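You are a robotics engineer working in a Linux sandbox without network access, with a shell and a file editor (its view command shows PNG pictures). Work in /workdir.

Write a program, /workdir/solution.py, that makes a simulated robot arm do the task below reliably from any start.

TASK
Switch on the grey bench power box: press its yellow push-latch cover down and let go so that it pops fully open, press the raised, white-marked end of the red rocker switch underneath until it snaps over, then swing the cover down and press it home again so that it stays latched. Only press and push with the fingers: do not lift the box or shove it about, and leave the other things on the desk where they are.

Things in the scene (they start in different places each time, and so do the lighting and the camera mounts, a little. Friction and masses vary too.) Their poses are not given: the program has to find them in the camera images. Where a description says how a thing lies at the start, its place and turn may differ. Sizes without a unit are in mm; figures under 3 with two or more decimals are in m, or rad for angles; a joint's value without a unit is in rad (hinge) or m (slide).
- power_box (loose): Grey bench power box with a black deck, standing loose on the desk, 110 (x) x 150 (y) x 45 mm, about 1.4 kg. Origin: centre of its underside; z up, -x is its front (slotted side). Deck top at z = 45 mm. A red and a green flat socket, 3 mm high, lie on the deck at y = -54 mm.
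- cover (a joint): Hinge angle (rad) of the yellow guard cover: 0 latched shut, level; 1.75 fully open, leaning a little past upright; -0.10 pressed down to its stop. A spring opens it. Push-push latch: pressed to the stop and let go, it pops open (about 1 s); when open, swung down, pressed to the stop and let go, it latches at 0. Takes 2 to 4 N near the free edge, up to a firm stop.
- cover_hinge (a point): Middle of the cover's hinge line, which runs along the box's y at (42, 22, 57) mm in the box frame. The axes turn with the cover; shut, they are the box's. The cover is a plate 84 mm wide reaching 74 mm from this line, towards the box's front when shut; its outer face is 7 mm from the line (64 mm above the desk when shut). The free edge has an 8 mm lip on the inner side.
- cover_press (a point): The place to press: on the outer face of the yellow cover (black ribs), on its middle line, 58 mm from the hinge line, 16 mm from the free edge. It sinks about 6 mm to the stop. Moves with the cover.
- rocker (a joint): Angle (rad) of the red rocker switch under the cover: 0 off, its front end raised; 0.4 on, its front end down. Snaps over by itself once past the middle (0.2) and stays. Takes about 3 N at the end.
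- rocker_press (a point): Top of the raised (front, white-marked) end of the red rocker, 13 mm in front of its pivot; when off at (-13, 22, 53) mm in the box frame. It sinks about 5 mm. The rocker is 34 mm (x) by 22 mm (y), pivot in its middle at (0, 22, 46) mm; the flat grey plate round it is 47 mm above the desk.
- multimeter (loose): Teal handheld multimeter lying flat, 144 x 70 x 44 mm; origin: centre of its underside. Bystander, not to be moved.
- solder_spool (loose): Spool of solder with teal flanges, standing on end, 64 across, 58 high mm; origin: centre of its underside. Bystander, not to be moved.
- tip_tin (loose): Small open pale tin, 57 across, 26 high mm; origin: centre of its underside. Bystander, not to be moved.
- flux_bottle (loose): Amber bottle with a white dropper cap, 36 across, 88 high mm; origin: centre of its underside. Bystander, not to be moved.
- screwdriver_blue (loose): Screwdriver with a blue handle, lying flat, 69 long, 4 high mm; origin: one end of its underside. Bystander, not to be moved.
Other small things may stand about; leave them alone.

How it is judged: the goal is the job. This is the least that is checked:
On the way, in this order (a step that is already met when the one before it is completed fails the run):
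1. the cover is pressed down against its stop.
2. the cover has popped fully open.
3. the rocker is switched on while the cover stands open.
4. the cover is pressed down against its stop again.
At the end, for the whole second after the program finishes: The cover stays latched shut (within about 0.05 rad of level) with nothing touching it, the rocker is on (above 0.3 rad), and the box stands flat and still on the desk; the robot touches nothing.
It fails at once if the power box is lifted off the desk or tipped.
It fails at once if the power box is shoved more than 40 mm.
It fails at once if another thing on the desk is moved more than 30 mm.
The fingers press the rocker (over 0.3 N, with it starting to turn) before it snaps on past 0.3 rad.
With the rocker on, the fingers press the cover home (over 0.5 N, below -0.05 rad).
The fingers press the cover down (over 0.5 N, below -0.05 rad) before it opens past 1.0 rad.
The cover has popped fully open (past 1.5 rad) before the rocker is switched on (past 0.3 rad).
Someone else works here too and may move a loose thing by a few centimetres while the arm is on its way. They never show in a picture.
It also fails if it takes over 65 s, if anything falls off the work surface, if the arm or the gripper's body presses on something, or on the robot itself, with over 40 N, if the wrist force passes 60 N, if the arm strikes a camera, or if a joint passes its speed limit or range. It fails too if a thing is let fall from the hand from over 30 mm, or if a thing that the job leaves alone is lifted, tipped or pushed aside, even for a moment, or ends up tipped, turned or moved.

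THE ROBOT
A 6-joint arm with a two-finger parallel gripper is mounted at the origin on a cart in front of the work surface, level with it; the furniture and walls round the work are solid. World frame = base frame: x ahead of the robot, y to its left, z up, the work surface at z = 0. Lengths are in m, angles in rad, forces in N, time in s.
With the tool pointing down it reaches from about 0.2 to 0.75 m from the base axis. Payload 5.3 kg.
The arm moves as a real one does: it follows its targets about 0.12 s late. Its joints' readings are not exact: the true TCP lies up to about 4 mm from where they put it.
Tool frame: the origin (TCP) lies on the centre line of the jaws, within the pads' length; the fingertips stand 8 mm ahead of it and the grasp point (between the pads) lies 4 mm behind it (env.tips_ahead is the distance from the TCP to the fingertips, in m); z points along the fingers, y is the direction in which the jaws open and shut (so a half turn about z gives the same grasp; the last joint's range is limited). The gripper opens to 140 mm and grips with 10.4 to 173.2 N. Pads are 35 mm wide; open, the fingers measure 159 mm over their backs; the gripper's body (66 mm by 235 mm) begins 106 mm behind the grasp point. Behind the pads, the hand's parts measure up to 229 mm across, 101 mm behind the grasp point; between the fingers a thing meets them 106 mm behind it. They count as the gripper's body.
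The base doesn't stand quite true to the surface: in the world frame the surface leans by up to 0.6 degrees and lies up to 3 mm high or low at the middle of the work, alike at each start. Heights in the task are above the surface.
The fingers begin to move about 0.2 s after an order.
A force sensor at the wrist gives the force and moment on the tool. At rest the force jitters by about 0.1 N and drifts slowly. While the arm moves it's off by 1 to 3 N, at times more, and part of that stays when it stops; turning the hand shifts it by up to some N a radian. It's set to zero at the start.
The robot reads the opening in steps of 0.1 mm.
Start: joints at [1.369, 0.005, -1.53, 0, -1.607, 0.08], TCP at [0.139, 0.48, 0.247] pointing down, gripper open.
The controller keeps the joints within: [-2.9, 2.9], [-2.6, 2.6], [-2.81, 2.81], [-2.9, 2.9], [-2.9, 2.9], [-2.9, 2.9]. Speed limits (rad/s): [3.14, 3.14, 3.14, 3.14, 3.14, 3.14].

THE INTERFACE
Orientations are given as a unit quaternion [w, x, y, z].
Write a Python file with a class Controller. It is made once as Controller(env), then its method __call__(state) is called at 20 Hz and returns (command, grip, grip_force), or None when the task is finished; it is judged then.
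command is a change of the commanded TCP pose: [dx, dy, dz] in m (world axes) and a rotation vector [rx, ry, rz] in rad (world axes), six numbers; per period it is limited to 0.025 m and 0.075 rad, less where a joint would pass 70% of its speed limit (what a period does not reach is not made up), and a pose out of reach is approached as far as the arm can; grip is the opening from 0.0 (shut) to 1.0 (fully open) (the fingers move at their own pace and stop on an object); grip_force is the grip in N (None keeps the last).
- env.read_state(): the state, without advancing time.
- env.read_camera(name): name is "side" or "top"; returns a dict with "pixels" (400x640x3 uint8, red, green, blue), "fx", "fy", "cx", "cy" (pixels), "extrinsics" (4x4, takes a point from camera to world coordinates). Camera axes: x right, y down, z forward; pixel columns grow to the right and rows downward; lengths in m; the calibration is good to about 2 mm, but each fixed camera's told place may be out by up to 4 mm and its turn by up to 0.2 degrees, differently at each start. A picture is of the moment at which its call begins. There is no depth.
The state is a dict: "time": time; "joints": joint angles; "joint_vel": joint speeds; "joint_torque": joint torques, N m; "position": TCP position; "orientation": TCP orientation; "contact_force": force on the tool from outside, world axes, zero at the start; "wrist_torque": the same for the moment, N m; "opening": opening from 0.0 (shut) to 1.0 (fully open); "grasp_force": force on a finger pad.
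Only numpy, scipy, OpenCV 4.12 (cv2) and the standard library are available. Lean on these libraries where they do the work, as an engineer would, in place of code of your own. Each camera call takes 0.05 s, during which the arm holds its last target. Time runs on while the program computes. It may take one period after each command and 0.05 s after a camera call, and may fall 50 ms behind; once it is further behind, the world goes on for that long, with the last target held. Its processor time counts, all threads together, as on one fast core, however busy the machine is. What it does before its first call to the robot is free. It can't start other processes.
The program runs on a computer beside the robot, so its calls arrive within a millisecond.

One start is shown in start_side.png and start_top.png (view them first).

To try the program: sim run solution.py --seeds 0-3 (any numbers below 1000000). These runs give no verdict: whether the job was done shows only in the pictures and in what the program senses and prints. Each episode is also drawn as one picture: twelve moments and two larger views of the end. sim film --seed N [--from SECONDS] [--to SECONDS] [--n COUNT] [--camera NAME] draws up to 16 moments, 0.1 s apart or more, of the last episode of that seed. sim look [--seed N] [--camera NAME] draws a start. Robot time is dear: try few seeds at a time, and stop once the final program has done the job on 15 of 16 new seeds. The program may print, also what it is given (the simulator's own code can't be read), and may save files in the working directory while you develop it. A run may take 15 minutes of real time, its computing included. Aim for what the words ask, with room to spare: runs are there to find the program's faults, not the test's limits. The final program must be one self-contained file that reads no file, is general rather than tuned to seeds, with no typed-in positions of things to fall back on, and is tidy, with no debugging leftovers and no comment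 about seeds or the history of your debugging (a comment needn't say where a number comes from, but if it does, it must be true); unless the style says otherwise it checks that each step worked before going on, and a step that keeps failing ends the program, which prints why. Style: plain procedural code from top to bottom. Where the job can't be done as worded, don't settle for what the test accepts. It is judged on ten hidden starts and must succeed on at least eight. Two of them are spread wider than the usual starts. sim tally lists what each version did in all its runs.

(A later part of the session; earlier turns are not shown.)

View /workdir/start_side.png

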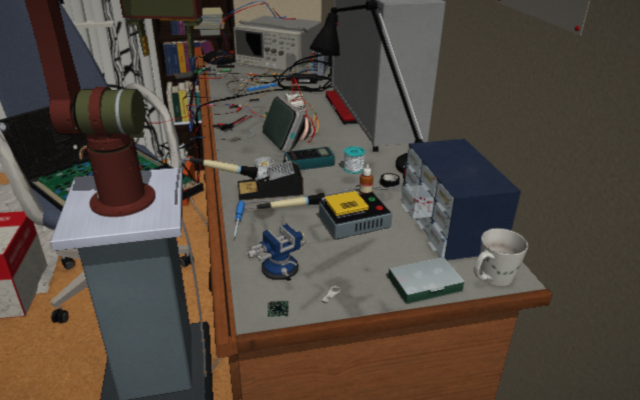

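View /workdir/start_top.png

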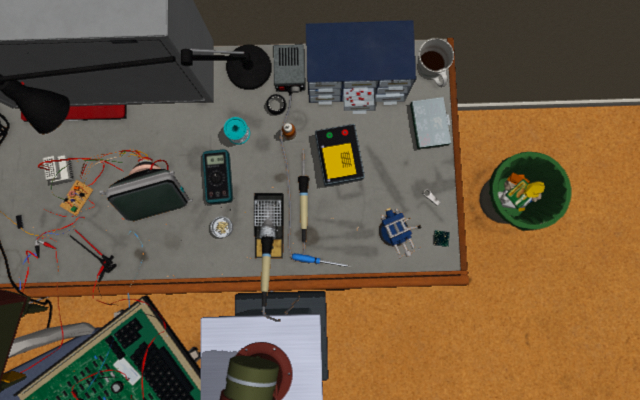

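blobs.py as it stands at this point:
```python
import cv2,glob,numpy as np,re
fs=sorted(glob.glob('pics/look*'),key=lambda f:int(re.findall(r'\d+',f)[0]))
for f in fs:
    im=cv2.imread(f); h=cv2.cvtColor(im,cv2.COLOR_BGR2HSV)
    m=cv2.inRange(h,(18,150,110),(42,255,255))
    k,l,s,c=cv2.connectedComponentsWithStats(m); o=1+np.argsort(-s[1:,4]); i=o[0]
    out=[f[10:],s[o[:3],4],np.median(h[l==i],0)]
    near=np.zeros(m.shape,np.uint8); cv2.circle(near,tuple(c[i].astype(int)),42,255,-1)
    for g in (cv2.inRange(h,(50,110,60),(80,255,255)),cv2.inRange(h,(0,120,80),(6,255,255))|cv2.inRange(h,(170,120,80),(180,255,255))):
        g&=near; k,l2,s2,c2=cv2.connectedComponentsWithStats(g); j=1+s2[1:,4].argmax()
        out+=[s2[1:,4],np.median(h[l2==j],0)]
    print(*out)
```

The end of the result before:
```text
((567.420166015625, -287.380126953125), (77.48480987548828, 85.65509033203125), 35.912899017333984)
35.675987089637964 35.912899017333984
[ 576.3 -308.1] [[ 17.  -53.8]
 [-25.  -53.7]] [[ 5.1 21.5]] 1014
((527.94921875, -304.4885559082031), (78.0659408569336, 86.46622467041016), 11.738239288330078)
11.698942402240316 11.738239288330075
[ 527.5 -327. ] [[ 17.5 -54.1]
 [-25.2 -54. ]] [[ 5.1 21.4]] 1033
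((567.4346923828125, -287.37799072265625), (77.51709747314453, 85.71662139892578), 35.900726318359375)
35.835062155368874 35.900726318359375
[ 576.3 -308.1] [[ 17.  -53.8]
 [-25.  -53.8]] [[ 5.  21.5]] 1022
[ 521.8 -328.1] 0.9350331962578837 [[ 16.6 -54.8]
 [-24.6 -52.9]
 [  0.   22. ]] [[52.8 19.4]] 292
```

```bash
cd /workdir; cat > solution.py <<'E'
"""Switch on the bench power box: pop its cover, press the rocker, latch the cover again.

The shut fingers are used as a stylus. The top camera gives the box's pose and the
cover's state, the side camera watches for the box being moved while the arm hides it
from above, and the wrist force ends every press. The steps are generators that yield
one command per period; do_job() runs them in order.
"""
from itertools import product
from types import SimpleNamespace

import cv2
import numpy as np
from scipy.spatial.transform import Rotation

PERIOD = 0.05
TRIES = 4

# The box, in its own frame (m, rad).
MID_Y = 0.022                                # middle line of the cover and the rocker
HINGE = np.array([0.042, MID_Y, 0.057])
COVER_FACE = 0.007                           # outer face, from the hinge line
COVER_OPEN = 1.75
GREEN_SOCKET = (0.017, -0.054, 0.048)
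RED_SOCKET = (-0.025, -0.054, 0.048)
ROCKER_MIDDLE = (0.0, MID_Y, 0.0505)
ROCKER_TIP = np.array([-0.017, MID_Y, 0.054])  # its raised front edge

# The hand and its moves (m, rad, s, N).
TIP_HALF = np.array([0.0175, 0.0095])        # half size of the shut tips, tool x and y
DOWN = Rotation.from_euler("x", np.pi)       # pointing down, hand's body along world y
UP = np.array([0.0, 0.0, 1.0])
TRAVEL_Z = 0.21                              # tip height over the clutter on the desk
HOVER_Z = 0.16                               # tip height over the open cover
VIEW_ASIDE = 0.28                            # parking to the left, out of the top view
PRESS_RADIUS = 0.064                         # leading edge of the tips, from the hinge
ROCKER_LEAN = 0.12
PRESS_SPEED = 0.008
TOUCH_FORCE = 1.2
COVER_FORCE = 9.0
ROCKER_FORCE = 6.0
BUMP_FORCE = 6.0

# Colours, as HSV ranges.
YELLOW = [((20, 160, 60), (40, 255, 255))]
YELLOWISH = [((16, 120, 40), (44, 255, 255))]
GREEN = [((50, 110, 45), (80, 255, 255))]
RED = [((0, 120, 65), (6, 255, 255)), ((170, 120, 65), (180, 255, 255))]


class Failure(Exception):
    """A step keeps failing; the message says which and why."""


def report(arm, text):
    print(f"{arm.state['time']:5.1f} s  {text}")


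# ---------------------------------------------------------------- seeing

def cover_point(radius, angle, out=COVER_FACE):
    """Point on the cover's middle line, in the box frame, at a given hinge angle."""
    return HINGE + Rotation.from_euler("y", angle).apply([-radius, 0.0, out])


def colour_mask(picture, ranges):
    hsv = cv2.cvtColor(picture["pixels"], cv2.COLOR_RGB2HSV)
    return np.bitwise_or.reduce([cv2.inRange(hsv, low, high) for low, high in ranges])


def blob_centres(mask, least, most):
    """Centres of the blobs whose convex hulls cover least to most pixels."""
    contours, _ = cv2.findContours(mask, cv2.RETR_EXTERNAL, cv2.CHAIN_APPROX_SIMPLE)
    moments = [cv2.moments(cv2.convexHull(contour)) for contour in contours]
    return [np.array([m["m10"], m["m01"]]) / m["m00"] for m in moments if least < m["m00"] < most]


def to_world(picture, pixel, height):
    """World x, y where a pixel's ray meets a given height."""
    pose = picture["extrinsics"]
    ray = pose[:3, :3] @ [(pixel[0] - picture["cx"]) / picture["fx"],
                          (pixel[1] - picture["cy"]) / picture["fy"], 1.0]
    return (pose[:3, 3] + ray * (height - pose[2, 3]) / ray[2])[:2]


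def to_pixel(picture, point):
    x, y, z, _ = np.linalg.solve(picture["extrinsics"], np.append(point, 1.0))
    return int(picture["fx"] * x / z + picture["cx"]), int(picture["fy"] * y / z + picture["cy"])


def fit_box(picture, pixels, model):
    """Pose on the desk that best puts the model points under the pixels."""
    seen = np.array([[*to_world(picture, pixel, point[2]), 0.0] for pixel, point in zip(pixels, model)])
    flat = np.array(model) * [1.0, 1.0, 0.0]
    turn, miss = Rotation.align_vectors(np.vstack([seen - seen.mean(0), UP]),
                                        np.vstack([flat - flat.mean(0), UP]))
    return SimpleNamespace(origin=seen.mean(0) - turn.apply(flat.mean(0)), turn=turn,
                           miss=miss / np.sqrt(len(model)))


def find_box(picture):
    """The box with its cover shut or fully open, from a top picture; None if neither fits."""
    yellow, green, red = (colour_mask(picture, colour) for colour in (YELLOW, GREEN, RED))
    greens, reds = blob_centres(green, 10, 75), blob_centres(red, 10, 75)
    layouts = {
        False: [(cover_point(0.037, 0.0, 0.003), blob_centres(yellow, 650, 1400))],
        True: [(cover_point(0.037, COVER_OPEN, 0.002), blob_centres(yellow, 60, 650)),
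               (ROCKER_MIDDLE, blob_centres(red, 45, 180))],
    }
    fits = []
    for is_open, marks in layouts.items():
        model, choices = zip((RED_SOCKET, reds), *marks)
        for socket in greens:
            near = [[p for p in choice if np.linalg.norm(p - socket) < 50] for choice in choices]
            for pixels in product(*near):
                box = fit_box(picture, (socket, *pixels), (GREEN_SOCKET, *model))
                box.is_open = is_open
                if box.miss < 0.003 and 0.15 < np.linalg.norm(box.origin) < 0.85:
                    fits.append(box)
    return min(fits, key=lambda box: box.miss, default=None)


def in_world(box, point):
    return box.origin + box.turn.apply(point)


def box_has_moved(arm, box):
    """True if the side camera shows the cover where it was not when the box was found.

    Only new yellow counts, so the hand may hide or shade part of the cover.
    """
    picture = arm.env.read_camera("side")
    around = np.zeros_like(box.side_mask)
    cv2.circle(around, to_pixel(picture, in_world(box, HINGE)), 60, 255, -1)
    before = cv2.dilate(box.side_mask, np.ones((3, 3), np.uint8))
    new = colour_mask(picture, YELLOW) & around & ~before
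    moved = cv2.countNonZero(cv2.erode(new, np.ones((2, 2), np.uint8))) > 15
    if moved:
        report(arm, "the box has been moved")
    return moved


# ---------------------------------------------------------------- moving

def command(arm, position, rotation):
    """The command that takes the commanded TCP pose to the given one."""
    change = np.concatenate([position - arm.position, (rotation * arm.rotation.inv()).as_rotvec()])
    arm.position, arm.rotation = position, rotation
    return change


def wait(seconds):
    for _ in range(round(seconds / PERIOD)):
        yield np.zeros(6)


def move(arm, position, rotation=None, speed=0.25):
    """Straight move that starts and ends at rest; speed is its mean."""
    start, start_rotation = arm.position, arm.rotation
    turn = np.zeros(3) if rotation is None else (rotation * start_rotation.inv()).as_rotvec()
    seconds = max(np.linalg.norm(position - start) / speed, np.linalg.norm(turn) / 0.85, 0.5)
    for phase in np.linspace(0.0, np.pi, int(seconds / PERIOD) + 2)[1:]:
        part = (1.0 - np.cos(phase)) / 2.0
        yield command(arm, start + part * (position - start),
                      Rotation.from_rotvec(part * turn) * start_rotation)


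def rise(arm, height):
    """Go straight up until the tips are at the given height, if they are lower."""
    gap = height + arm.env.tips_ahead - arm.position[2]
    if gap > 0.002:
        yield from move(arm, arm.position + gap * UP, speed=0.17)


def tcp_for(arm, box, point, rotation):
    """TCP position that puts the tips' leading edge (towards the box's front) at a box point."""
    front = rotation.inv().apply(box.turn.apply([-1.0, 0.0, 0.0]))[:2]
    edge = TIP_HALF * np.clip(3.0 * front, -1.0, 1.0)
    return in_world(box, point) + arm.z_error * UP - rotation.apply([*edge, arm.env.tips_ahead])


def approach(arm, box, point, rotation):
    """Come down on a box point from above. False if the box is moved meanwhile."""
    goal = tcp_for(arm, box, point, rotation)
    yield from move(arm, goal + (HOVER_Z - point[2]) * UP, rotation)
    yield from wait(0.15)
    if box_has_moved(arm, box):
        return False
    yield from move(arm, goal, speed=0.1)
    yield from wait(0.15)
    return not box_has_moved(arm, box)


def rest_force(arm):
    """Let the arm settle and return the force reading at rest."""
    yield from wait(0.15)
    readings = []
    for step in wait(0.2):
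        yield step
        readings.append(arm.state["contact_force"])
    return np.mean(readings, axis=0)


def press(arm, force, depth, zero=None):
    """Creep down, at most by depth, until the given force pushes back.

    Returns the TCP heights of the first touch and of reaching the force (None if not met).
    """
    if zero is None:
        zero = yield from rest_force(arm)
    touch = None
    for _ in range(int(depth / (PRESS_SPEED * PERIOD))):
        yield command(arm, arm.position - PRESS_SPEED * PERIOD * UP, arm.rotation)
        push, height = arm.state["contact_force"][2] - zero[2], arm.state["position"][2]
        if touch is None and push > TOUCH_FORCE:
            touch = height
        if push > force:
            return touch, height
    return touch, None


def follow(arm, positions, zero):
    """Step through TCP positions, one a period. False if the hand meets resistance."""
    for position in positions:
        yield command(arm, position, arm.rotation)
        if np.linalg.norm(arm.state["contact_force"] - zero) > BUMP_FORCE:
            report(arm, "unexpected resistance")
            return False
    return True


# ---------------------------------------------------------------- the steps

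def look(arm):
    """Find the box from where the arm stands."""
    for _ in range(2 * TRIES):
        box = find_box(arm.env.read_camera("top"))
        if box is not None:
            box.side_mask = colour_mask(arm.env.read_camera("side"), YELLOWISH)
            return box
        yield from wait(0.3)
    raise Failure("the top camera shows no box with its cover shut or fully open")


def step_aside_and_look(arm, box):
    """Take the arm out of the top camera's view of the box and find the box afresh."""
    yield from rise(arm, HOVER_Z)
    yield from move(arm, np.array([min(box.origin[0], 0.45), box.origin[1] + VIEW_ASIDE, TRAVEL_Z]), DOWN)
    yield from wait(0.2)
    box = yield from look(arm)
    report(arm, f"box at {box.origin[:2].round(3)}, turned {box.turn.as_rotvec()[2]:.2f} rad, "
                f"cover {'open' if box.is_open else 'shut'}")
    return box


def facing_cover(box):
    """Pointing down, with the flat back of a finger towards the box's front."""
    yaw = box.turn.as_rotvec()[2] % np.pi - np.pi / 2
    return Rotation.from_euler("z", yaw) * DOWN


def let_cover_go(arm):
    """Lift off faster than the cover rises: sliding over its edge would drag the box."""
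    yield from wait(0.1)
    yield from move(arm, arm.position + 0.11 * UP, speed=0.18)


def pop_cover(arm, box):
    """Press the shut cover to its stop and let go. The touch also gives the box's true height."""
    point, rotation = cover_point(PRESS_RADIUS, 0.0), facing_cover(box)
    if not (yield from approach(arm, box, point + 0.012 * UP, rotation)):
        return
    touch, stop = yield from press(arm, COVER_FORCE, 0.028)
    if stop is None:
        report(arm, "did not reach the cover's stop")
    else:
        report(arm, f"cover pressed to its stop, {1000 * (touch - stop):.1f} mm down")
        if 0.002 < touch - stop < 0.009:
            arm.z_error += touch - tcp_for(arm, box, point, rotation)[2]
    yield from let_cover_go(arm)


def switch_on(arm, box, shift):
    """Press the rocker's raised end. True if a second touch finds that it has stayed down.

    The hand leans to the front, so that tips reaching over the pivot still take the rocker
    past its middle. The hand's long body stays along the desk, clear of what stands at the back.
    """
    rotation = Rotation.from_rotvec(box.turn.apply([0.0, -ROCKER_LEAN, 0.0])) * DOWN
    if not (yield from approach(arm, box, ROCKER_TIP + [shift, 0.0, 0.006], rotation)):
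        return False
    start = arm.position
    raised, _ = yield from press(arm, ROCKER_FORCE, 0.018)
    yield from move(arm, start - 0.002 * UP)
    lowered, _ = yield from press(arm, TOUCH_FORCE, 0.016)
    yield from rise(arm, HOVER_Z)
    if raised is None or lowered is None:
        report(arm, "did not feel the rocker")
        return False
    report(arm, f"the rocker's end has gone down by {1000 * (raised - lowered):.1f} mm")
    return raised - lowered > 0.0025


def latch_cover(arm, box, clearance):
    """Swing the open cover down from behind, press it to its stop and let go."""
    rotation = facing_cover(box)
    behind = cover_point(PRESS_RADIUS, COVER_OPEN) + [clearance, 0.0, 0.0]
    if not (yield from approach(arm, box, behind + 0.018 * UP, rotation)):
        return
    zero = yield from rest_force(arm)
    way_in = np.linspace(behind + 0.018 * UP, behind, 16)
    way_up_to = np.linspace(behind, cover_point(PRESS_RADIUS, COVER_OPEN), 12)
    arc = [cover_point(PRESS_RADIUS, angle) for angle in np.linspace(COVER_OPEN, 0.12, 56)]
    path = [tcp_for(arm, box, point, rotation) for point in (*way_in, *way_up_to, *arc)]
    if (yield from follow(arm, path, zero)):
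        _, stop = yield from press(arm, COVER_FORCE, 0.022, zero)
        report(arm, "did not reach the cover's stop" if stop is None else "cover pressed home")
    yield from let_cover_go(arm)


def do_job(arm):
    box = yield from look(arm)
    box = yield from step_aside_and_look(arm, box)

    for _ in range(TRIES):
        yield from pop_cover(arm, box)
        box = yield from step_aside_and_look(arm, box)
        if box.is_open:
            break
    else:
        raise Failure("the cover does not pop open")

    for shift in (0.0, 0.0, 0.008, -0.008):
        if (yield from switch_on(arm, box, shift)):
            break
        box = yield from step_aside_and_look(arm, box)
        if not box.is_open:
            raise Failure("the cover has shut before the rocker was on")
    else:
        raise Failure("the rocker does not stay on")

    for clearance in (0.014, 0.018, 0.022, 0.022):
        yield from latch_cover(arm, box, clearance)
        box = yield from step_aside_and_look(arm, box)
        if not box.is_open:
            break
    else:
        raise Failure("the cover does not stay latched")

    report(arm, "done: rocker on, cover latched")


def run(arm):
    arm.position = np.array(arm.state["position"])
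    arm.rotation = Rotation.from_quat(np.roll(arm.state["orientation"], -1))
    try:
        yield from do_job(arm)
    except Failure as failure:
        report(arm, f"giving up: {failure}")


class Controller:
    def __init__(self, env):
        self.arm = SimpleNamespace(env=env, state=None, position=None, rotation=None, z_error=0.0)
        self.commands = run(self.arm)

    def __call__(self, state):
        self.arm.state = state
        change = next(self.commands, None)
        return None if change is None else (change, 0.0, 60.0)
E
cat > mkdbg.sh <<'E'
cat solution.py > dbg.py
cat >> dbg.py <<'X'

import pickle
_C=Controller
class _Env:
    def __init__(s,e): s.e=e; s.tips_ahead=e.tips_ahead; s.pics=[]
    def read_camera(s,n):
        p=s.e.read_camera(n); s.pics.append((n,s.e.read_state()['time'],p)); return p
class Controller(_C):
    def __init__(s,env): s.E=_Env(env); _C.__init__(s,s.E); s.log=[]
    def __call__(s,st):
        r=_C.__call__(s,st)
        g=s.commands; names=[]
        while g is not None and getattr(g,'gi_frame',None) is not None: names.append(g.gi_code.co_name); g=g.gi_yieldfrom
        s.log.append(('/'.join(names[2:]),np.r_[st['time'],s.arm.position,st['position'],st['contact_force'],st['wrist_torque'],st['joints'],s.arm.z_error]))
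        if r is None:
            tag='%d'%(s.E.pics[0][2]['pixels'].sum()%100000); print('log',tag,'z_error',round(s.arm.z_error*1000,1))
            pickle.dump((s.log,s.E.pics),open('/workdir/logs/%s.pkl'%tag,'wb'))
        return r
X
E
mkdir -p logs; sh mkdbg.sh; python3 - <<'E'
import solution as S,pickle,glob,time
log,p=pickle.load(open('e1.pkl','rb'))
for c in [pickle.load(open(f,'rb'))['top'] for f in sorted(glob.glob('data/*'))]+[p['look']['top'],p['look2']['top']]:
    t=time.time();b=S.find_box(c); print(b.origin,b.turn.as_rotvec(),b.miss,b.is_open,time.time()-t)
print(S.cover_point(.064,1.75),S.cover_point(.064,0))
ext=c
import cv2
for f in sorted(glob.glob('pics/look*')):
    c=dict(ext,pixels=cv2.imread(f)[:,:,::-1].copy()); b=S.find_box(c); print(f,b and (b.origin.round(3),round(b.miss*1000,1),b.is_open))
E
```

```text
[ 0.57632824 -0.30812046  0.        ] [0.         0.         0.62291611] 0.00036315919820144885 False 0.011327981948852539
[ 0.52770822 -0.32725331  0.        ] [0.         0.         0.20486578] 0.0003924301210772167 False 0.008863449096679688
[ 0.5762588 -0.3081519  0.       ] [0.         0.         0.62304122] 0.00036395826941962214 False 0.008402347564697266
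[ 0.52251267 -0.32783685  0.        ] [0.         0.         0.90502679] 0.0009087841048435434 True 0.009935855865478516
[0.06029565 0.022      0.11872738] [-0.022  0.022  0.064]
pics/look_10.png (array([ 0.502, -0.211,  0.   ]), np.float64(0.4), False)
pics/look_11.png (array([ 0.503, -0.242,  0.   ]), np.float64(0.8), False)
pics/look_12.png (array([ 0.428, -0.277,  0.   ]), np.float64(1.0), False)
pics/look_13.png (array([ 0.529, -0.3  ,  0.   ]), np.float64(1.1), False)
pics/look_14.png (array([ 0.524, -0.292,  0.   ]), np.float64(0.4), False)
pics/look_15.png (array([ 0.46 , -0.217,  0.   ]), np.float64(1.0), False)
pics/look_16.png (array([ 0.557, -0.251,  0.   ]), np.float64(0.5), False)
pics/look_17.png (array([ 0.433, -0.244,  0.   ]), np.float64(0.6), False)
pics/look_18.png (array([ 0.429, -0.279,  0.   ]), np.float64(0.3), False)
pics/look_19.png (array([ 0.541, -0.239,  0.   ]), np.float64(1.3), False)
pics/look_20.png (array([ 0.451, -0.265,  0.   ]), np.float64(0.4), False)
pics/look_21.png (array([ 0.481, -0.282,  0.   ]), np.float64(1.4), False)
pics/look_22.png (array([ 0.471, -0.221,  0.   ]), np.float64(0.8), False)
pics/look_23.png (array([ 0.53 , -0.332,  0.   ]), np.float64(1.1), False)
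pics/look_24.png (array([ 0.528, -0.247,  0.   ]), np.float64(0.8), False)
pics/look_25.png (array([ 0.476, -0.301,  0.   ]), np.float64(0.9), False)
pics/look_26.png (array([ 0.551, -0.249,  0.   ]), np.float64(1.5), False)
pics/look_27.png (array([ 0.548, -0.29 ,  0.   ]), np.float64(0.4), False)
pics/look_28.png (array([ 0.51 , -0.261,  0.   ]), np.float64(1.2), False)
pics/look_29.png (array([ 0.56 , -0.237,  0.   ]), np.float64(0.7), False)
pics/look_30.png (array([ 0.56 , -0.257,  0.   ]), np.float64(1.5), False)
pics/look_31.png (array([ 0.503, -0.211,  0.   ]), np.float64(0.1), False)
pics/look_32.png (array([ 0.402, -0.251,  0.   ]), np.float64(0.9), False)
pics/look_33.png (array([ 0.561, -0.308,  0.   ]), np.float64(0.7), False)
pics/look_34.png (array([ 0.528, -0.275,  0.   ]), np.float64(1.1), False)
pics/look_5.png (array([ 0.475, -0.263,  0.   ]), np.float64(1.0), False)
pics/look_6.png (array([ 0.41 , -0.239,  0.   ]), np.float64(1.0), False)
pics/look_7.png (array([ 0.421, -0.252,  0.   ]), np.float64(0.3), False)
pics/look_8.png (array([ 0.479, -0.306,  0.   ]), np.float64(0.9), False)
pics/look_9.png (array([ 0.474, -0.256,  0.   ]), np.float64(0.9), False)
```

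```bash
cd /workdir; sed -i 's/blob_centres(yellow, 60, 650)/blob_centres(yellow, 60, 850)/' solution.py; sh mkdbg.sh; sim run dbg.py --seeds 1-2
cat > plot.py <<'E'
import pickle,sys,numpy as np,cv2
def plot(tag,t0=None,t1=None,W=1800,H=330):
    log,pics=pickle.load(open('logs/%s.pkl'%tag,'rb')); L=np.array([l[1] for l in log]); t=L[:,0]
    t0=t0 or 4; t1=t1 or t[-1]; im=np.full((H,W,3),255,np.uint8); X=(t-t0)/(t1-t0)*W
    for f in range(-10,16,5): y=int(H*.6-f*12); cv2.line(im,(0,y),(W,y),(210,210,210)); cv2.putText(im,str(f),(0,y),0,.4,(0,0,0))
    for s in range(int(t0),int(t1)+1): x=int((s-t0)/(t1-t0)*W); cv2.line(im,(x,0),(x,H),(235,235,235)); cv2.putText(im,str(s),(x,H-3),0,.4,(0,0,0))
    for y,c in((H*.6-L[:,7]*12,(0,0,255)),(H*.6-L[:,8]*12,(0,160,0)),(H*.6-L[:,9]*12,(255,0,0)),(H-L[:,6]*1400,(0,0,0)),(H*.6-np.hypot(L[:,10],L[:,11])/.24*12,(200,0,200))):
        cv2.polylines(im,[np.c_[X,y].astype(np.int32)],False,c,1,16)
    cv2.putText(im,tag,(30,15),0,.5,(0,0,0)); return im
cv2.imwrite('z.png',np.vstack([plot(t) for t in sys.argv[1:]]))
E
python3 plot.py $(ls -t logs | head -2 | sed 's/.pkl//')
```

View /workdir/z.png

```text
seed 1: ran (40.95 s)
  peaks (forces smoothed over 0.04 s; joint_speed as a share of its limit): {'wrist_N': 15.06, 'joint_speed': 0.53}
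  printed:
      2.7 s  box at [ 0.576 -0.308], turned 0.62 rad, cover shut
      8.1 s  cover pressed to its stop, 5.0 mm down
     10.2 s  box at [ 0.577 -0.308], turned 0.61 rad, cover open
     17.9 s  the rocker's end has gone down by 3.3 mm
     19.2 s  the box has been moved
     20.6 s  box at [ 0.616 -0.272], turned 0.25 rad, cover open
     22.5 s  the box has been moved
     24.4 s  box at [ 0.621 -0.279], turned 0.05 rad, cover open
     28.6 s  unexpected resistance
     31.4 s  box at [ 0.617 -0.291], turned -0.16 rad, cover open
     36.9 s  unexpected resistance
     39.5 s  box at [ 0.594 -0.316], turned -0.15 rad, cover open
     39.5 s  giving up: the cover does not stay latched
    log 67992 z_error -0.9
seed 2: ran (42.6 s)
  peaks (forces smoothed over 0.04 s; joint_speed as a share of its limit): {'wrist_N': 36.58, 'joint_speed': 0.69}
  printed:
      2.5 s  box at [ 0.49  -0.258], turned 2.03 rad, cover shut
      7.9 s  cover pressed to its stop, 5.0 mm down
     10.1 s  box at [ 0.49  -0.258], turned 2.03 rad, cover open
     11.6 s  the box has been moved
     13.0 s  box at [ 0.489 -0.259], turned 2.06 rad, cover open
     14.5 s  the box has been moved
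     15.9 s  box at [ 0.482 -0.267], turned 2.18 rad, cover open
     18.7 s  the box has been moved
     20.8 s  box at [ 0.435 -0.259], turned 2.43 rad, cover open
     28.6 s  the rocker's end has gone down by 3.9 mm
     29.8 s  the box has been moved
     31.1 s  box at [ 0.376 -0.202], turned 1.75 rad, cover open
     39.0 s  cover pressed home
     41.2 s  box at [ 0.376 -0.203], turned 1.78 rad, cover shut
     41.2 s  done: rocker on, cover latched
    log 75814 z_error -0.2
seed 1 drawn, picture: /workdir/pics/film_5_1.png
seed 2 drawn, picture: /workdir/pics/film_5_2.png
2 run
```

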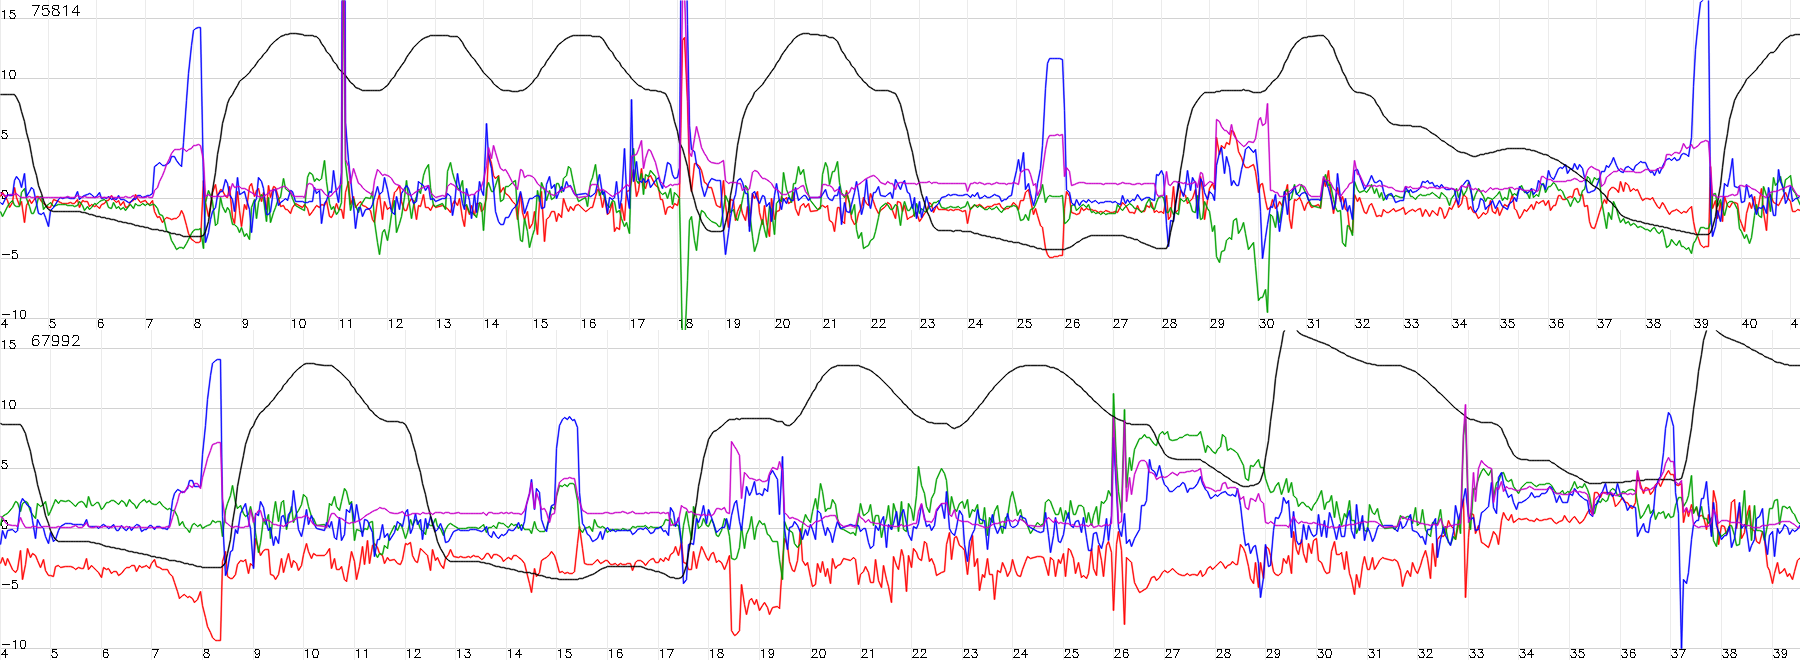

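```bash
cd /workdir; python3 - <<'E'
import pickle,numpy as np,cv2,solution as S
np.set_printoptions(precision=2,suppress=True,linewidth=200)
log,pics=pickle.load(open('logs/75814.pkl','rb'))
for n,r in log:
    if 10.7<r[0]<11.5 or 17.7<r[0]<18.4: print(n,'%.2f'%r[0],r[1:4]*1000,r[4:7]*1000,r[7:10],r[10:13])
t=[]
for tag,ts in(('75814',(11.6,17.5,29.8)),('67992',(19.2,22.5,26.6))):
  log,pics=pickle.load(open('logs/%s.pkl'%tag,'rb'))
  for T in ts:
    n,tt,c=min([p for p in pics if p[0]=='side'],key=lambda p:abs(p[1]-T)); r=min(log,key=lambda l:abs(l[1][0]-tt))[1]
    u=S.to_pixel(c,r[4:7]-[0,0,.03]); print(tt,r[4:7])
    t.append(cv2.resize(cv2.getRectSubPix(c['pixels'],(120,120),u)[:,:,::-1],(600,600),interpolation=cv2.INTER_CUBIC))
cv2.imwrite('z.png',np.vstack([np.hstack(t[:3]),np.hstack(t[3:])]))
E
sim film --seed 2 --from 10.6 --to 11.7 --n 12 --camera side
```

View /workdir/z.png

```text
switch_on/approach/move 10.75 [ 455.3  -125.83  189.86] [448.46 -63.85 199.2 ] [-0.25  1.33 -0.24] [ 0.06 -0.01 -0.  ]
switch_on/approach/move 10.80 [ 455.99 -145.16  187.23] [449.06 -81.44 196.83] [-1.57 -0.47  0.51] [ 0.   -0.03 -0.01]
switch_on/approach/move 10.85 [ 456.67 -164.17  184.65] [449.94 -99.79 194.41] [-1.62 -0.97  0.49] [-0.03 -0.05 -0.01]
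switch_on/approach/move 10.90 [ 457.33 -182.51  182.15] [ 451.07 -118.64  191.95] [-1.25 -0.74  2.32] [-0.09 -0.05 -0.02]
switch_on/approach/move 10.95 [ 457.95 -199.89  179.79] [ 452.44 -137.72  189.44] [-0.48 -1.37  0.5 ] [-0.15 -0.06  0.01]
switch_on/approach/move 11.00 [ 458.52 -216.    177.6 ] [ 454.03 -156.74  186.96] [-0.95 -1.1  -0.39] [-0.19 -0.08  0.  ]
switch_on/approach/move 11.05 [ 459.04 -230.57  175.62] [ 455.   -175.1   184.54] [-0.95 -0.37  2.09] [-0.26 -0.11  0.  ]
switch_on/approach/move 11.10 [ 459.5  -243.34  173.88] [ 455.7  -191.94  182.86] [-1.68 20.42 55.71] [ 6.46  0.52 -0.53]
switch_on/approach/move 11.15 [ 459.89 -254.1   172.42] [ 457.26 -207.79  181.64] [0.43 2.94 6.28] [ 0.67 -0.39 -0.07]
switch_on/approach/move 11.20 [ 460.19 -262.67  171.25] [ 457.69 -222.88  179.18] [1.34 0.82 3.14] [ 0.35 -0.53 -0.05]
switch_on/approach/move 11.25 [ 460.42 -268.9   170.41] [ 458.01 -236.18  177.01] [-0.53 -1.08  1.61] [ 0.07 -0.27 -0.05]
switch_on/approach/move 11.30 [ 460.55 -272.68  169.89] [ 457.92 -247.44  175.07] [ 0.15 -0.06 -0.63] [ 0.21 -0.55 -0.07]
switch_on/approach/move 11.35 [ 460.6  -273.95  169.72] [ 457.9  -256.51  173.45] [-0.83 -0.63 -2.56] [ 0.13 -0.45 -0.07]
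switch_on/approach/wait 11.40 [ 460.6  -273.95  169.72] [ 457.98 -263.42  172.3 ] [-0.46 -1.22 -0.76] [ 0.05 -0.29 -0.04]
switch_on/approach/wait 11.45 [ 460.6  -273.95  169.72] [ 458.35 -268.09  171.54] [-0.33 -0.63 -0.77] [ 0.01 -0.26 -0.04]
switch_on/approach/move 17.75 [ 451.7  -278.75  151.08] [ 451.32 -278.72  168.76] [-1.37  0.49  2.07] [ 0.13 -0.15 -0.01]
switch_on/approach/move 17.80 [ 451.7  -278.75  144.91] [ 451.66 -279.02  165.74] [-0.82 -0.07  2.95] [ 0.08 -0.22 -0.04]
switch_on/approach/move 17.85 [ 451.7  -278.75  138.17] [ 452.02 -279.33  161.03] [-0.73  0.8   2.78] [ 0.06 -0.26 -0.03]
switch_on/approach/move 17.90 [ 451.7  -278.75  131.03] [ 452.17 -279.25  155.19] [-0.86 -0.5   1.98] [ 0.04 -0.24 -0.02]
switch_on/approach/move 17.95 [ 451.7  -278.75  123.64] [ 452.25 -278.92  148.59] [-0.46  0.44  1.65] [ 0.06 -0.27 -0.02]
switch_on/approach/move 18.00 [ 451.7  -278.75  116.17] [ 452.18 -278.72  141.51] [-0.64  0.24  1.72] [ 0.04 -0.26 -0.02]
switch_on/approach/move 18.05 [ 451.7  -278.75  108.78] [ 452.04 -278.65  134.08] [ 0.1  -0.08  2.55] [ 0.04 -0.29 -0.01]
switch_on/approach/move 18.10 [ 451.7  -278.75  101.64] [ 455.81 -281.06  129.49] [ 13.1  -12.26  36.41] [-2.55 -3.1  -0.15]
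switch_on/approach/move 18.15 [ 451.7  -278.75   94.91] [ 458.36 -282.75  124.33] [ 13.4  -12.63  28.91] [-2.65 -3.17 -0.14]
switch_on/approach/move 18.20 [ 451.7  -278.75   88.73] [ 457.67 -282.33  116.77] [ 8.02 -6.91 14.43] [-1.3  -1.91 -0.11]
switch_on/approach/move 18.25 [ 451.7  -278.75   83.25] [ 455.15 -280.89  108.  ] [ 1.96 -1.87  6.03] [-0.62 -0.67 -0.02]
switch_on/approach/move 18.30 [ 451.7  -278.75   78.59] [ 453.31 -279.88   99.75] [ 0.5  -1.52  4.03] [-0.6  -0.56  0.01]
switch_on/approach/move 18.35 [ 451.7  -278.75   74.86] [ 452.8  -279.65   92.71] [ 2.85 -3.53  3.9 ] [-0.86 -0.82 -0.02]
11.6 [ 0.46 -0.27  0.17]
17.5 [ 0.45 -0.28  0.17]
29.85 [ 0.36 -0.22  0.17]
19.3 [ 0.63 -0.25  0.17]
22.55 [ 0.7  -0.23  0.17]
26.45 [ 0.71 -0.25  0.17]
picture: /workdir/pics/part_1_2.png
```

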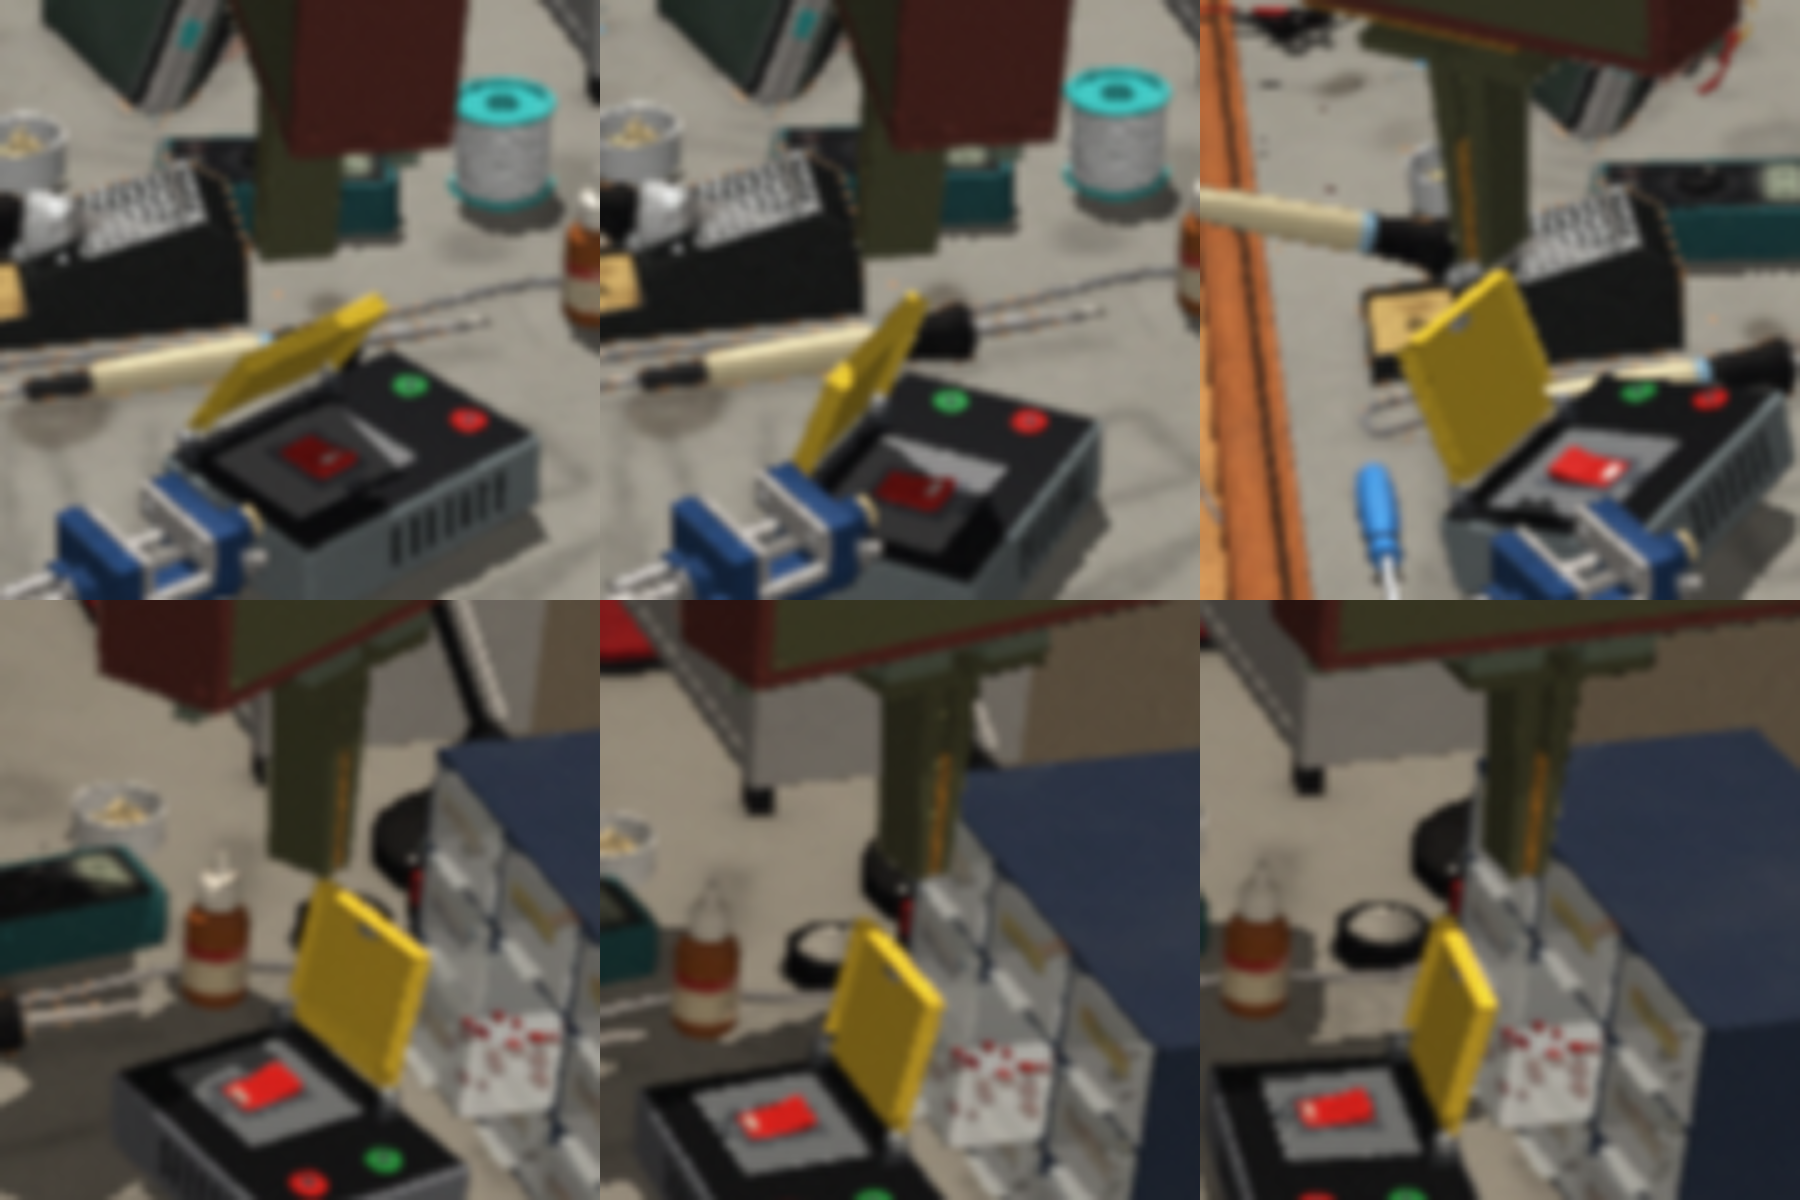

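```bash
cd /workdir; python3 - <<'E'
import pickle,numpy as np,cv2,solution as S
from scipy.spatial.transform import Rotation as R
np.set_printoptions(precision=2,suppress=True,linewidth=200)
for tag,o,yaw,ws in(('67992',[.577,-.308,0],.61,[(7.2,8.3),(17.9,19.6)]),('75814',[.435,-.259,0],2.43,[(28.6,30.3)])):
  log,pics=pickle.load(open('logs/%s.pkl'%tag,'rb')); B=R.from_euler('z',-yaw)
  for a,b in ws:
    for n,r in log:
      if a<r[0]<b: print(n[-14:],'%.2f'%r[0],B.apply(r[4:7]-o)*1000,B.apply(r[7:10]),B.apply(r[10:13]))
E
```

View /workdir/pics/part_1_2.png

```text
op_cover/press 7.25 [-13.55  22.03  72.21] [-1.81  3.4  -0.03] [ 0.    0.01 -0.05]
op_cover/press 7.30 [-13.54  22.04  71.81] [-1.98  3.24 -0.13] [ 0.02  0.01 -0.03]
op_cover/press 7.35 [-13.55  22.04  71.41] [-2.15  3.48  0.27] [ 0.01  0.02 -0.05]
op_cover/press 7.40 [-13.57  22.04  71.09] [-2.48  3.47  2.26] [ 0.11  0.19 -0.03]
op_cover/press 7.45 [-13.57  22.03  70.84] [-2.94  3.8   2.9 ] [ 0.13  0.31 -0.04]
op_cover/press 7.50 [-13.6   22.05  70.5 ] [-3.78  3.8   3.22] [ 0.1   0.51 -0.02]
op_cover/press 7.55 [-13.64  22.07  70.1 ] [-4.68  3.56  3.09] [ 0.03  0.69 -0.02]
op_cover/press 7.60 [-13.63  22.07  69.68] [-4.28  3.63  2.95] [ 0.05  0.73 -0.02]
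op_cover/press 7.65 [-13.63  22.07  69.23] [-4.5   3.25  3.02] [ 0.05  0.72 -0.02]
op_cover/press 7.70 [-13.65  22.07  68.79] [-4.79  3.22  3.27] [ 0.05  0.83 -0.02]
op_cover/press 7.75 [-13.65  22.07  68.39] [-4.89  3.01  4.  ] [ 0.03  0.84 -0.  ]
op_cover/press 7.80 [-13.63  22.07  67.97] [-4.63  3.55  3.95] [ 0.06  0.81 -0.02]
op_cover/press 7.85 [-13.65  22.07  67.51] [-4.86  3.82  3.46] [ 0.05  0.88 -0.03]
op_cover/press 7.90 [-13.64  22.07  67.09] [-4.84  3.54  3.46] [ 0.07  0.88 -0.01]
op_cover/press 7.95 [-13.64  22.07  66.65] [-4.17  3.23  3.48] [ 0.08  0.79 -0.02]
op_cover/press 8.00 [-13.67  22.08  66.25] [-5.31  3.65  6.1 ] [ 0.15  0.99 -0.02]
op_cover/press 8.05 [-13.67  22.05  66.14] [-6.03  4.4   8.56] [ 0.35  1.17 -0.01]
_cover_go/wait 8.10 [-13.66  22.03  66.06] [-6.62  4.86 10.73] [ 0.49  1.3  -0.01]
_cover_go/wait 8.15 [-13.66  22.02  65.96] [-6.98  5.24 12.68] [0.64 1.41 0.01]
_cover_go/move 8.20 [-13.66  22.01  65.91] [-7.14  5.74 13.67] [ 0.75  1.48 -0.01]
_cover_go/move 8.25 [-13.66  22.    65.9 ] [-7.4   5.78 13.95] [0.76 1.51 0.  ]
/approach/move 17.95 [  1.24  20.76 151.64] [-1.9   1.59  0.39] [-0.01  0.26 -0.  ]
/approach/move 18.00 [  1.2   20.7  157.24] [-2.17  1.66  1.53] [-0.    0.27 -0.01]
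/approach/move 18.05 [  1.13  20.49 160.91] [-1.37  1.81  0.91] [ 0.    0.26 -0.02]
/approach/move 18.10 [  0.96  20.12 163.01] [-1.44  1.45  0.39] [0.01 0.26 0.01]
/approach/move 18.15 [  0.88  19.57 164.25] [-2.7   1.17 -0.34] [-0.05  0.4  -0.01]
/approach/move 18.20 [  1.84  19.2  165.37] [-2.63  0.95 -0.18] [-0.02  0.39 -0.03]
/approach/move 18.25 [  3.87  18.93 166.87] [-2.51  1.48  0.01] [-0.    0.36  0.  ]
/approach/move 18.30 [  6.77  18.7  168.87] [-2.42  2.62  0.03] [0.11 0.39 0.  ]
/approach/move 18.35 [ 10.42  18.42 170.58] [-2.17  2.13  0.81] [ 0.02  0.31 -0.01]
/approach/move 18.40 [ 14.56  18.34 171.48] [-2.25  0.73 -0.11] [ 0.04  0.3  -0.02]
/approach/move 18.45 [ 18.66  18.41 171.86] [-8.47  2.8   1.01] [ 0.09  1.74 -0.07]
/approach/move 18.50 [ 22.68  18.34 172.06] [-8.83  2.93  2.04] [ 0.04  1.64 -0.07]
/approach/move 18.55 [ 27.53  18.35 172.16] [-8.75  3.05  2.27] [ 0.14  1.56 -0.06]
/approach/move 18.60 [ 32.92  18.54 172.13] [-7.93  3.54  0.57] [ 0.21  1.44 -0.07]
/approach/move 18.65 [ 39.02  18.66 172.15] [-3.75  2.82 -0.22] [ 0.08  0.58 -0.05]
/approach/move 18.70 [ 44.86  18.87 172.22] [-6.15  2.26  1.99] [ 0.13  1.1  -0.07]
/approach/move 18.75 [ 50.03  19.03 172.27] [-6.23  3.66  3.46] [ 0.19  1.04 -0.08]
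/approach/move 18.80 [ 55.17  19.08 172.3 ] [-4.95  3.53  2.69] [ 0.14  0.99 -0.08]
/approach/move 18.85 [ 60.09  19.16 172.35] [-4.25  4.16  3.07] [ 0.13  0.98 -0.08]
/approach/move 18.90 [ 64.55  19.25 172.37] [-5.74  2.88  3.86] [ 0.1   0.96 -0.09]
/approach/move 18.95 [ 68.56  19.32 172.4 ] [-4.87  3.42  2.81] [ 0.09  0.94 -0.09]
/approach/move 19.00 [ 71.96  19.39 172.42] [-5.28  4.41  2.89] [ 0.08  0.96 -0.11]
/approach/move 19.05 [ 74.72  19.45 172.39] [-5.13  3.89  2.75] [ 0.07  0.92 -0.11]
/approach/wait 19.10 [ 76.8   19.49 172.37] [-4.85  3.88  3.3 ] [ 0.06  0.94 -0.1 ]
/approach/wait 19.15 [ 78.16  19.55 172.35] [-5.78  3.34  3.08] [ 0.06  0.95 -0.13]
/approach/wait 19.20 [ 78.96  19.63 172.2 ] [-6.24  3.6   4.41] [-0.01  1.09 -0.11]
_and_look/move 19.25 [ 79.54  19.82 171.8 ] [-6.11  2.89  4.78] [-0.06  1.21 -0.11]
_and_look/move 19.35 [ 80.57  20.4  170.63] [-6.06  2.82  4.02] [-0.12  1.17 -0.13]
_and_look/move 19.40 [ 81.13  20.84 170.33] [-6.98  1.66  1.12] [-0.28  1.3  -0.12]
_and_look/move 19.45 [ 82.    21.69 170.14] [-4.76 -1.92  5.94] [-0.8   0.81 -0.13]
_and_look/move 19.50 [ 81.88  25.91 168.48] [-0.46  0.93 -0.04] [-0.29 -0.09 -0.05]
_and_look/move 19.55 [ 80.79  33.25 167.31] [-1.29  0.7  -1.77] [-0.24 -0.07 -0.04]
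/approach/move 28.65 [ -5.97  25.6  158.36] [-0.73  0.86  1.72] [-0.01  0.29 -0.  ]
/approach/move 28.70 [ -5.89  25.61 161.78] [-1.33  0.42  1.24] [-0.01  0.33 -0.01]
/approach/move 28.75 [ -5.49  25.68 163.8 ] [ 0.93  0.54 -1.72] [ 0.01  0.21 -0.02]
/approach/move 28.80 [ -5.69  25.66 166.54] [-2.53  0.13  1.65] [-0.05  0.5  -0.02]
/approach/move 28.85 [ -3.59  25.75 168.53] [-1.59  0.86  1.26] [ 0.03  0.48 -0.01]
/approach/move 28.90 [  0.95  25.56 169.41] [1.21 1.39 0.48] [ 0.05  0.22 -0.03]
/approach/move 28.95 [  5.69  25.05 169.66] [-0.4   0.83 -0.15] [-0.01  0.3  -0.02]
/approach/move 29.00 [ 10.36  24.88 169.75] [-1.34  0.38  0.56] [-0.01  0.32 -0.02]
/approach/move 29.05 [ 15.63  24.8  169.85] [-2.73  1.29  0.33] [-0.01  0.3   0.  ]
/approach/move 29.10 [ 21.46  24.62 169.94] [-2.04  1.3  -0.24] [-0.02  0.27 -0.02]
/approach/move 29.15 [ 26.81  24.24 170.22] [-7.04  0.42  2.7 ] [-0.04  1.58 -0.01]
/approach/move 29.20 [ 32.57  23.97 170.69] [-6.22  1.68  3.75] [-0.13  1.52 -0.04]
/approach/move 29.25 [ 39.08  23.68 171.  ] [-6.26  0.5   4.24] [-0.11  1.42 -0.03]
/approach/move 29.30 [ 45.7   23.33 171.19] [-5.99  0.63  2.02] [-0.14  1.34 -0.02]
/approach/move 29.35 [ 52.1   22.89 171.32] [-5.82 -0.35  3.5 ] [-0.29  1.33 -0.04]
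/approach/move 29.40 [ 58.3   22.48 171.35] [-5.57 -0.4   2.52] [-0.27  1.24 -0.03]
/approach/move 29.45 [ 64.01  22.18 171.32] [-6.51 -1.06  1.04] [-0.32  1.43 -0.02]
/approach/move 29.50 [ 69.13  22.02 171.28] [-5.46 -2.2   1.44] [-0.39  1.21 -0.04]
/approach/move 29.55 [ 73.54  22.   171.27] [-4.82 -1.93  1.04] [-0.32  1.12 -0.01]
/approach/move 29.60 [ 77.11  22.05 171.31] [-4.86 -0.27  1.08] [-0.27  1.09 -0.03]
/approach/wait 29.65 [ 79.75  22.11 171.39] [-4.21 -0.26  2.35] [-0.25  1.05 -0.  ]
/approach/wait 29.70 [ 81.45  22.17 171.47] [-3.52 -0.38  3.01] [-0.21  1.   -0.01]
/approach/wait 29.75 [ 82.22  22.04 171.39] [-3.81  0.57  4.03] [-0.05  1.05 -0.  ]
_and_look/move 29.80 [ 82.59  21.84 170.99] [-4.73  1.6   4.3 ] [ 0.16  1.11 -0.01]
_and_look/move 29.90 [ 83.09  21.72 169.94] [-4.53  0.98  3.83] [-0.09  1.1  -0.02]
_and_look/move 29.95 [ 83.42  21.42 169.59] [-5.34  2.85  4.03] [ 0.23  1.17 -0.01]
_and_look/move 30.00 [ 84.12  20.24 169.44] [-5.9   6.18  1.72] [0.93 1.23 0.03]
_and_look/move 30.05 [ 85.18  16.98 169.64] [-6.24  5.56 -1.17] [0.91 1.32 0.04]
_and_look/move 30.10 [ 86.82  10.99 170.17] [-6.38  5.49 -5.08] [0.59 1.33 0.02]
_and_look/move 30.15 [ 88.89   2.52 171.26] [-4.78  5.89 -3.31] [0.75 1.29 0.03]
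_and_look/move 30.20 [ 92.36  -7.91 173.02] [-5.5   7.8  -2.23] [1.31 1.37 0.07]
_and_look/move 30.25 [ 97.91 -20.12 175.17] [-0.25  1.54 -0.72] [ 0.12  0.09 -0.  ]
```

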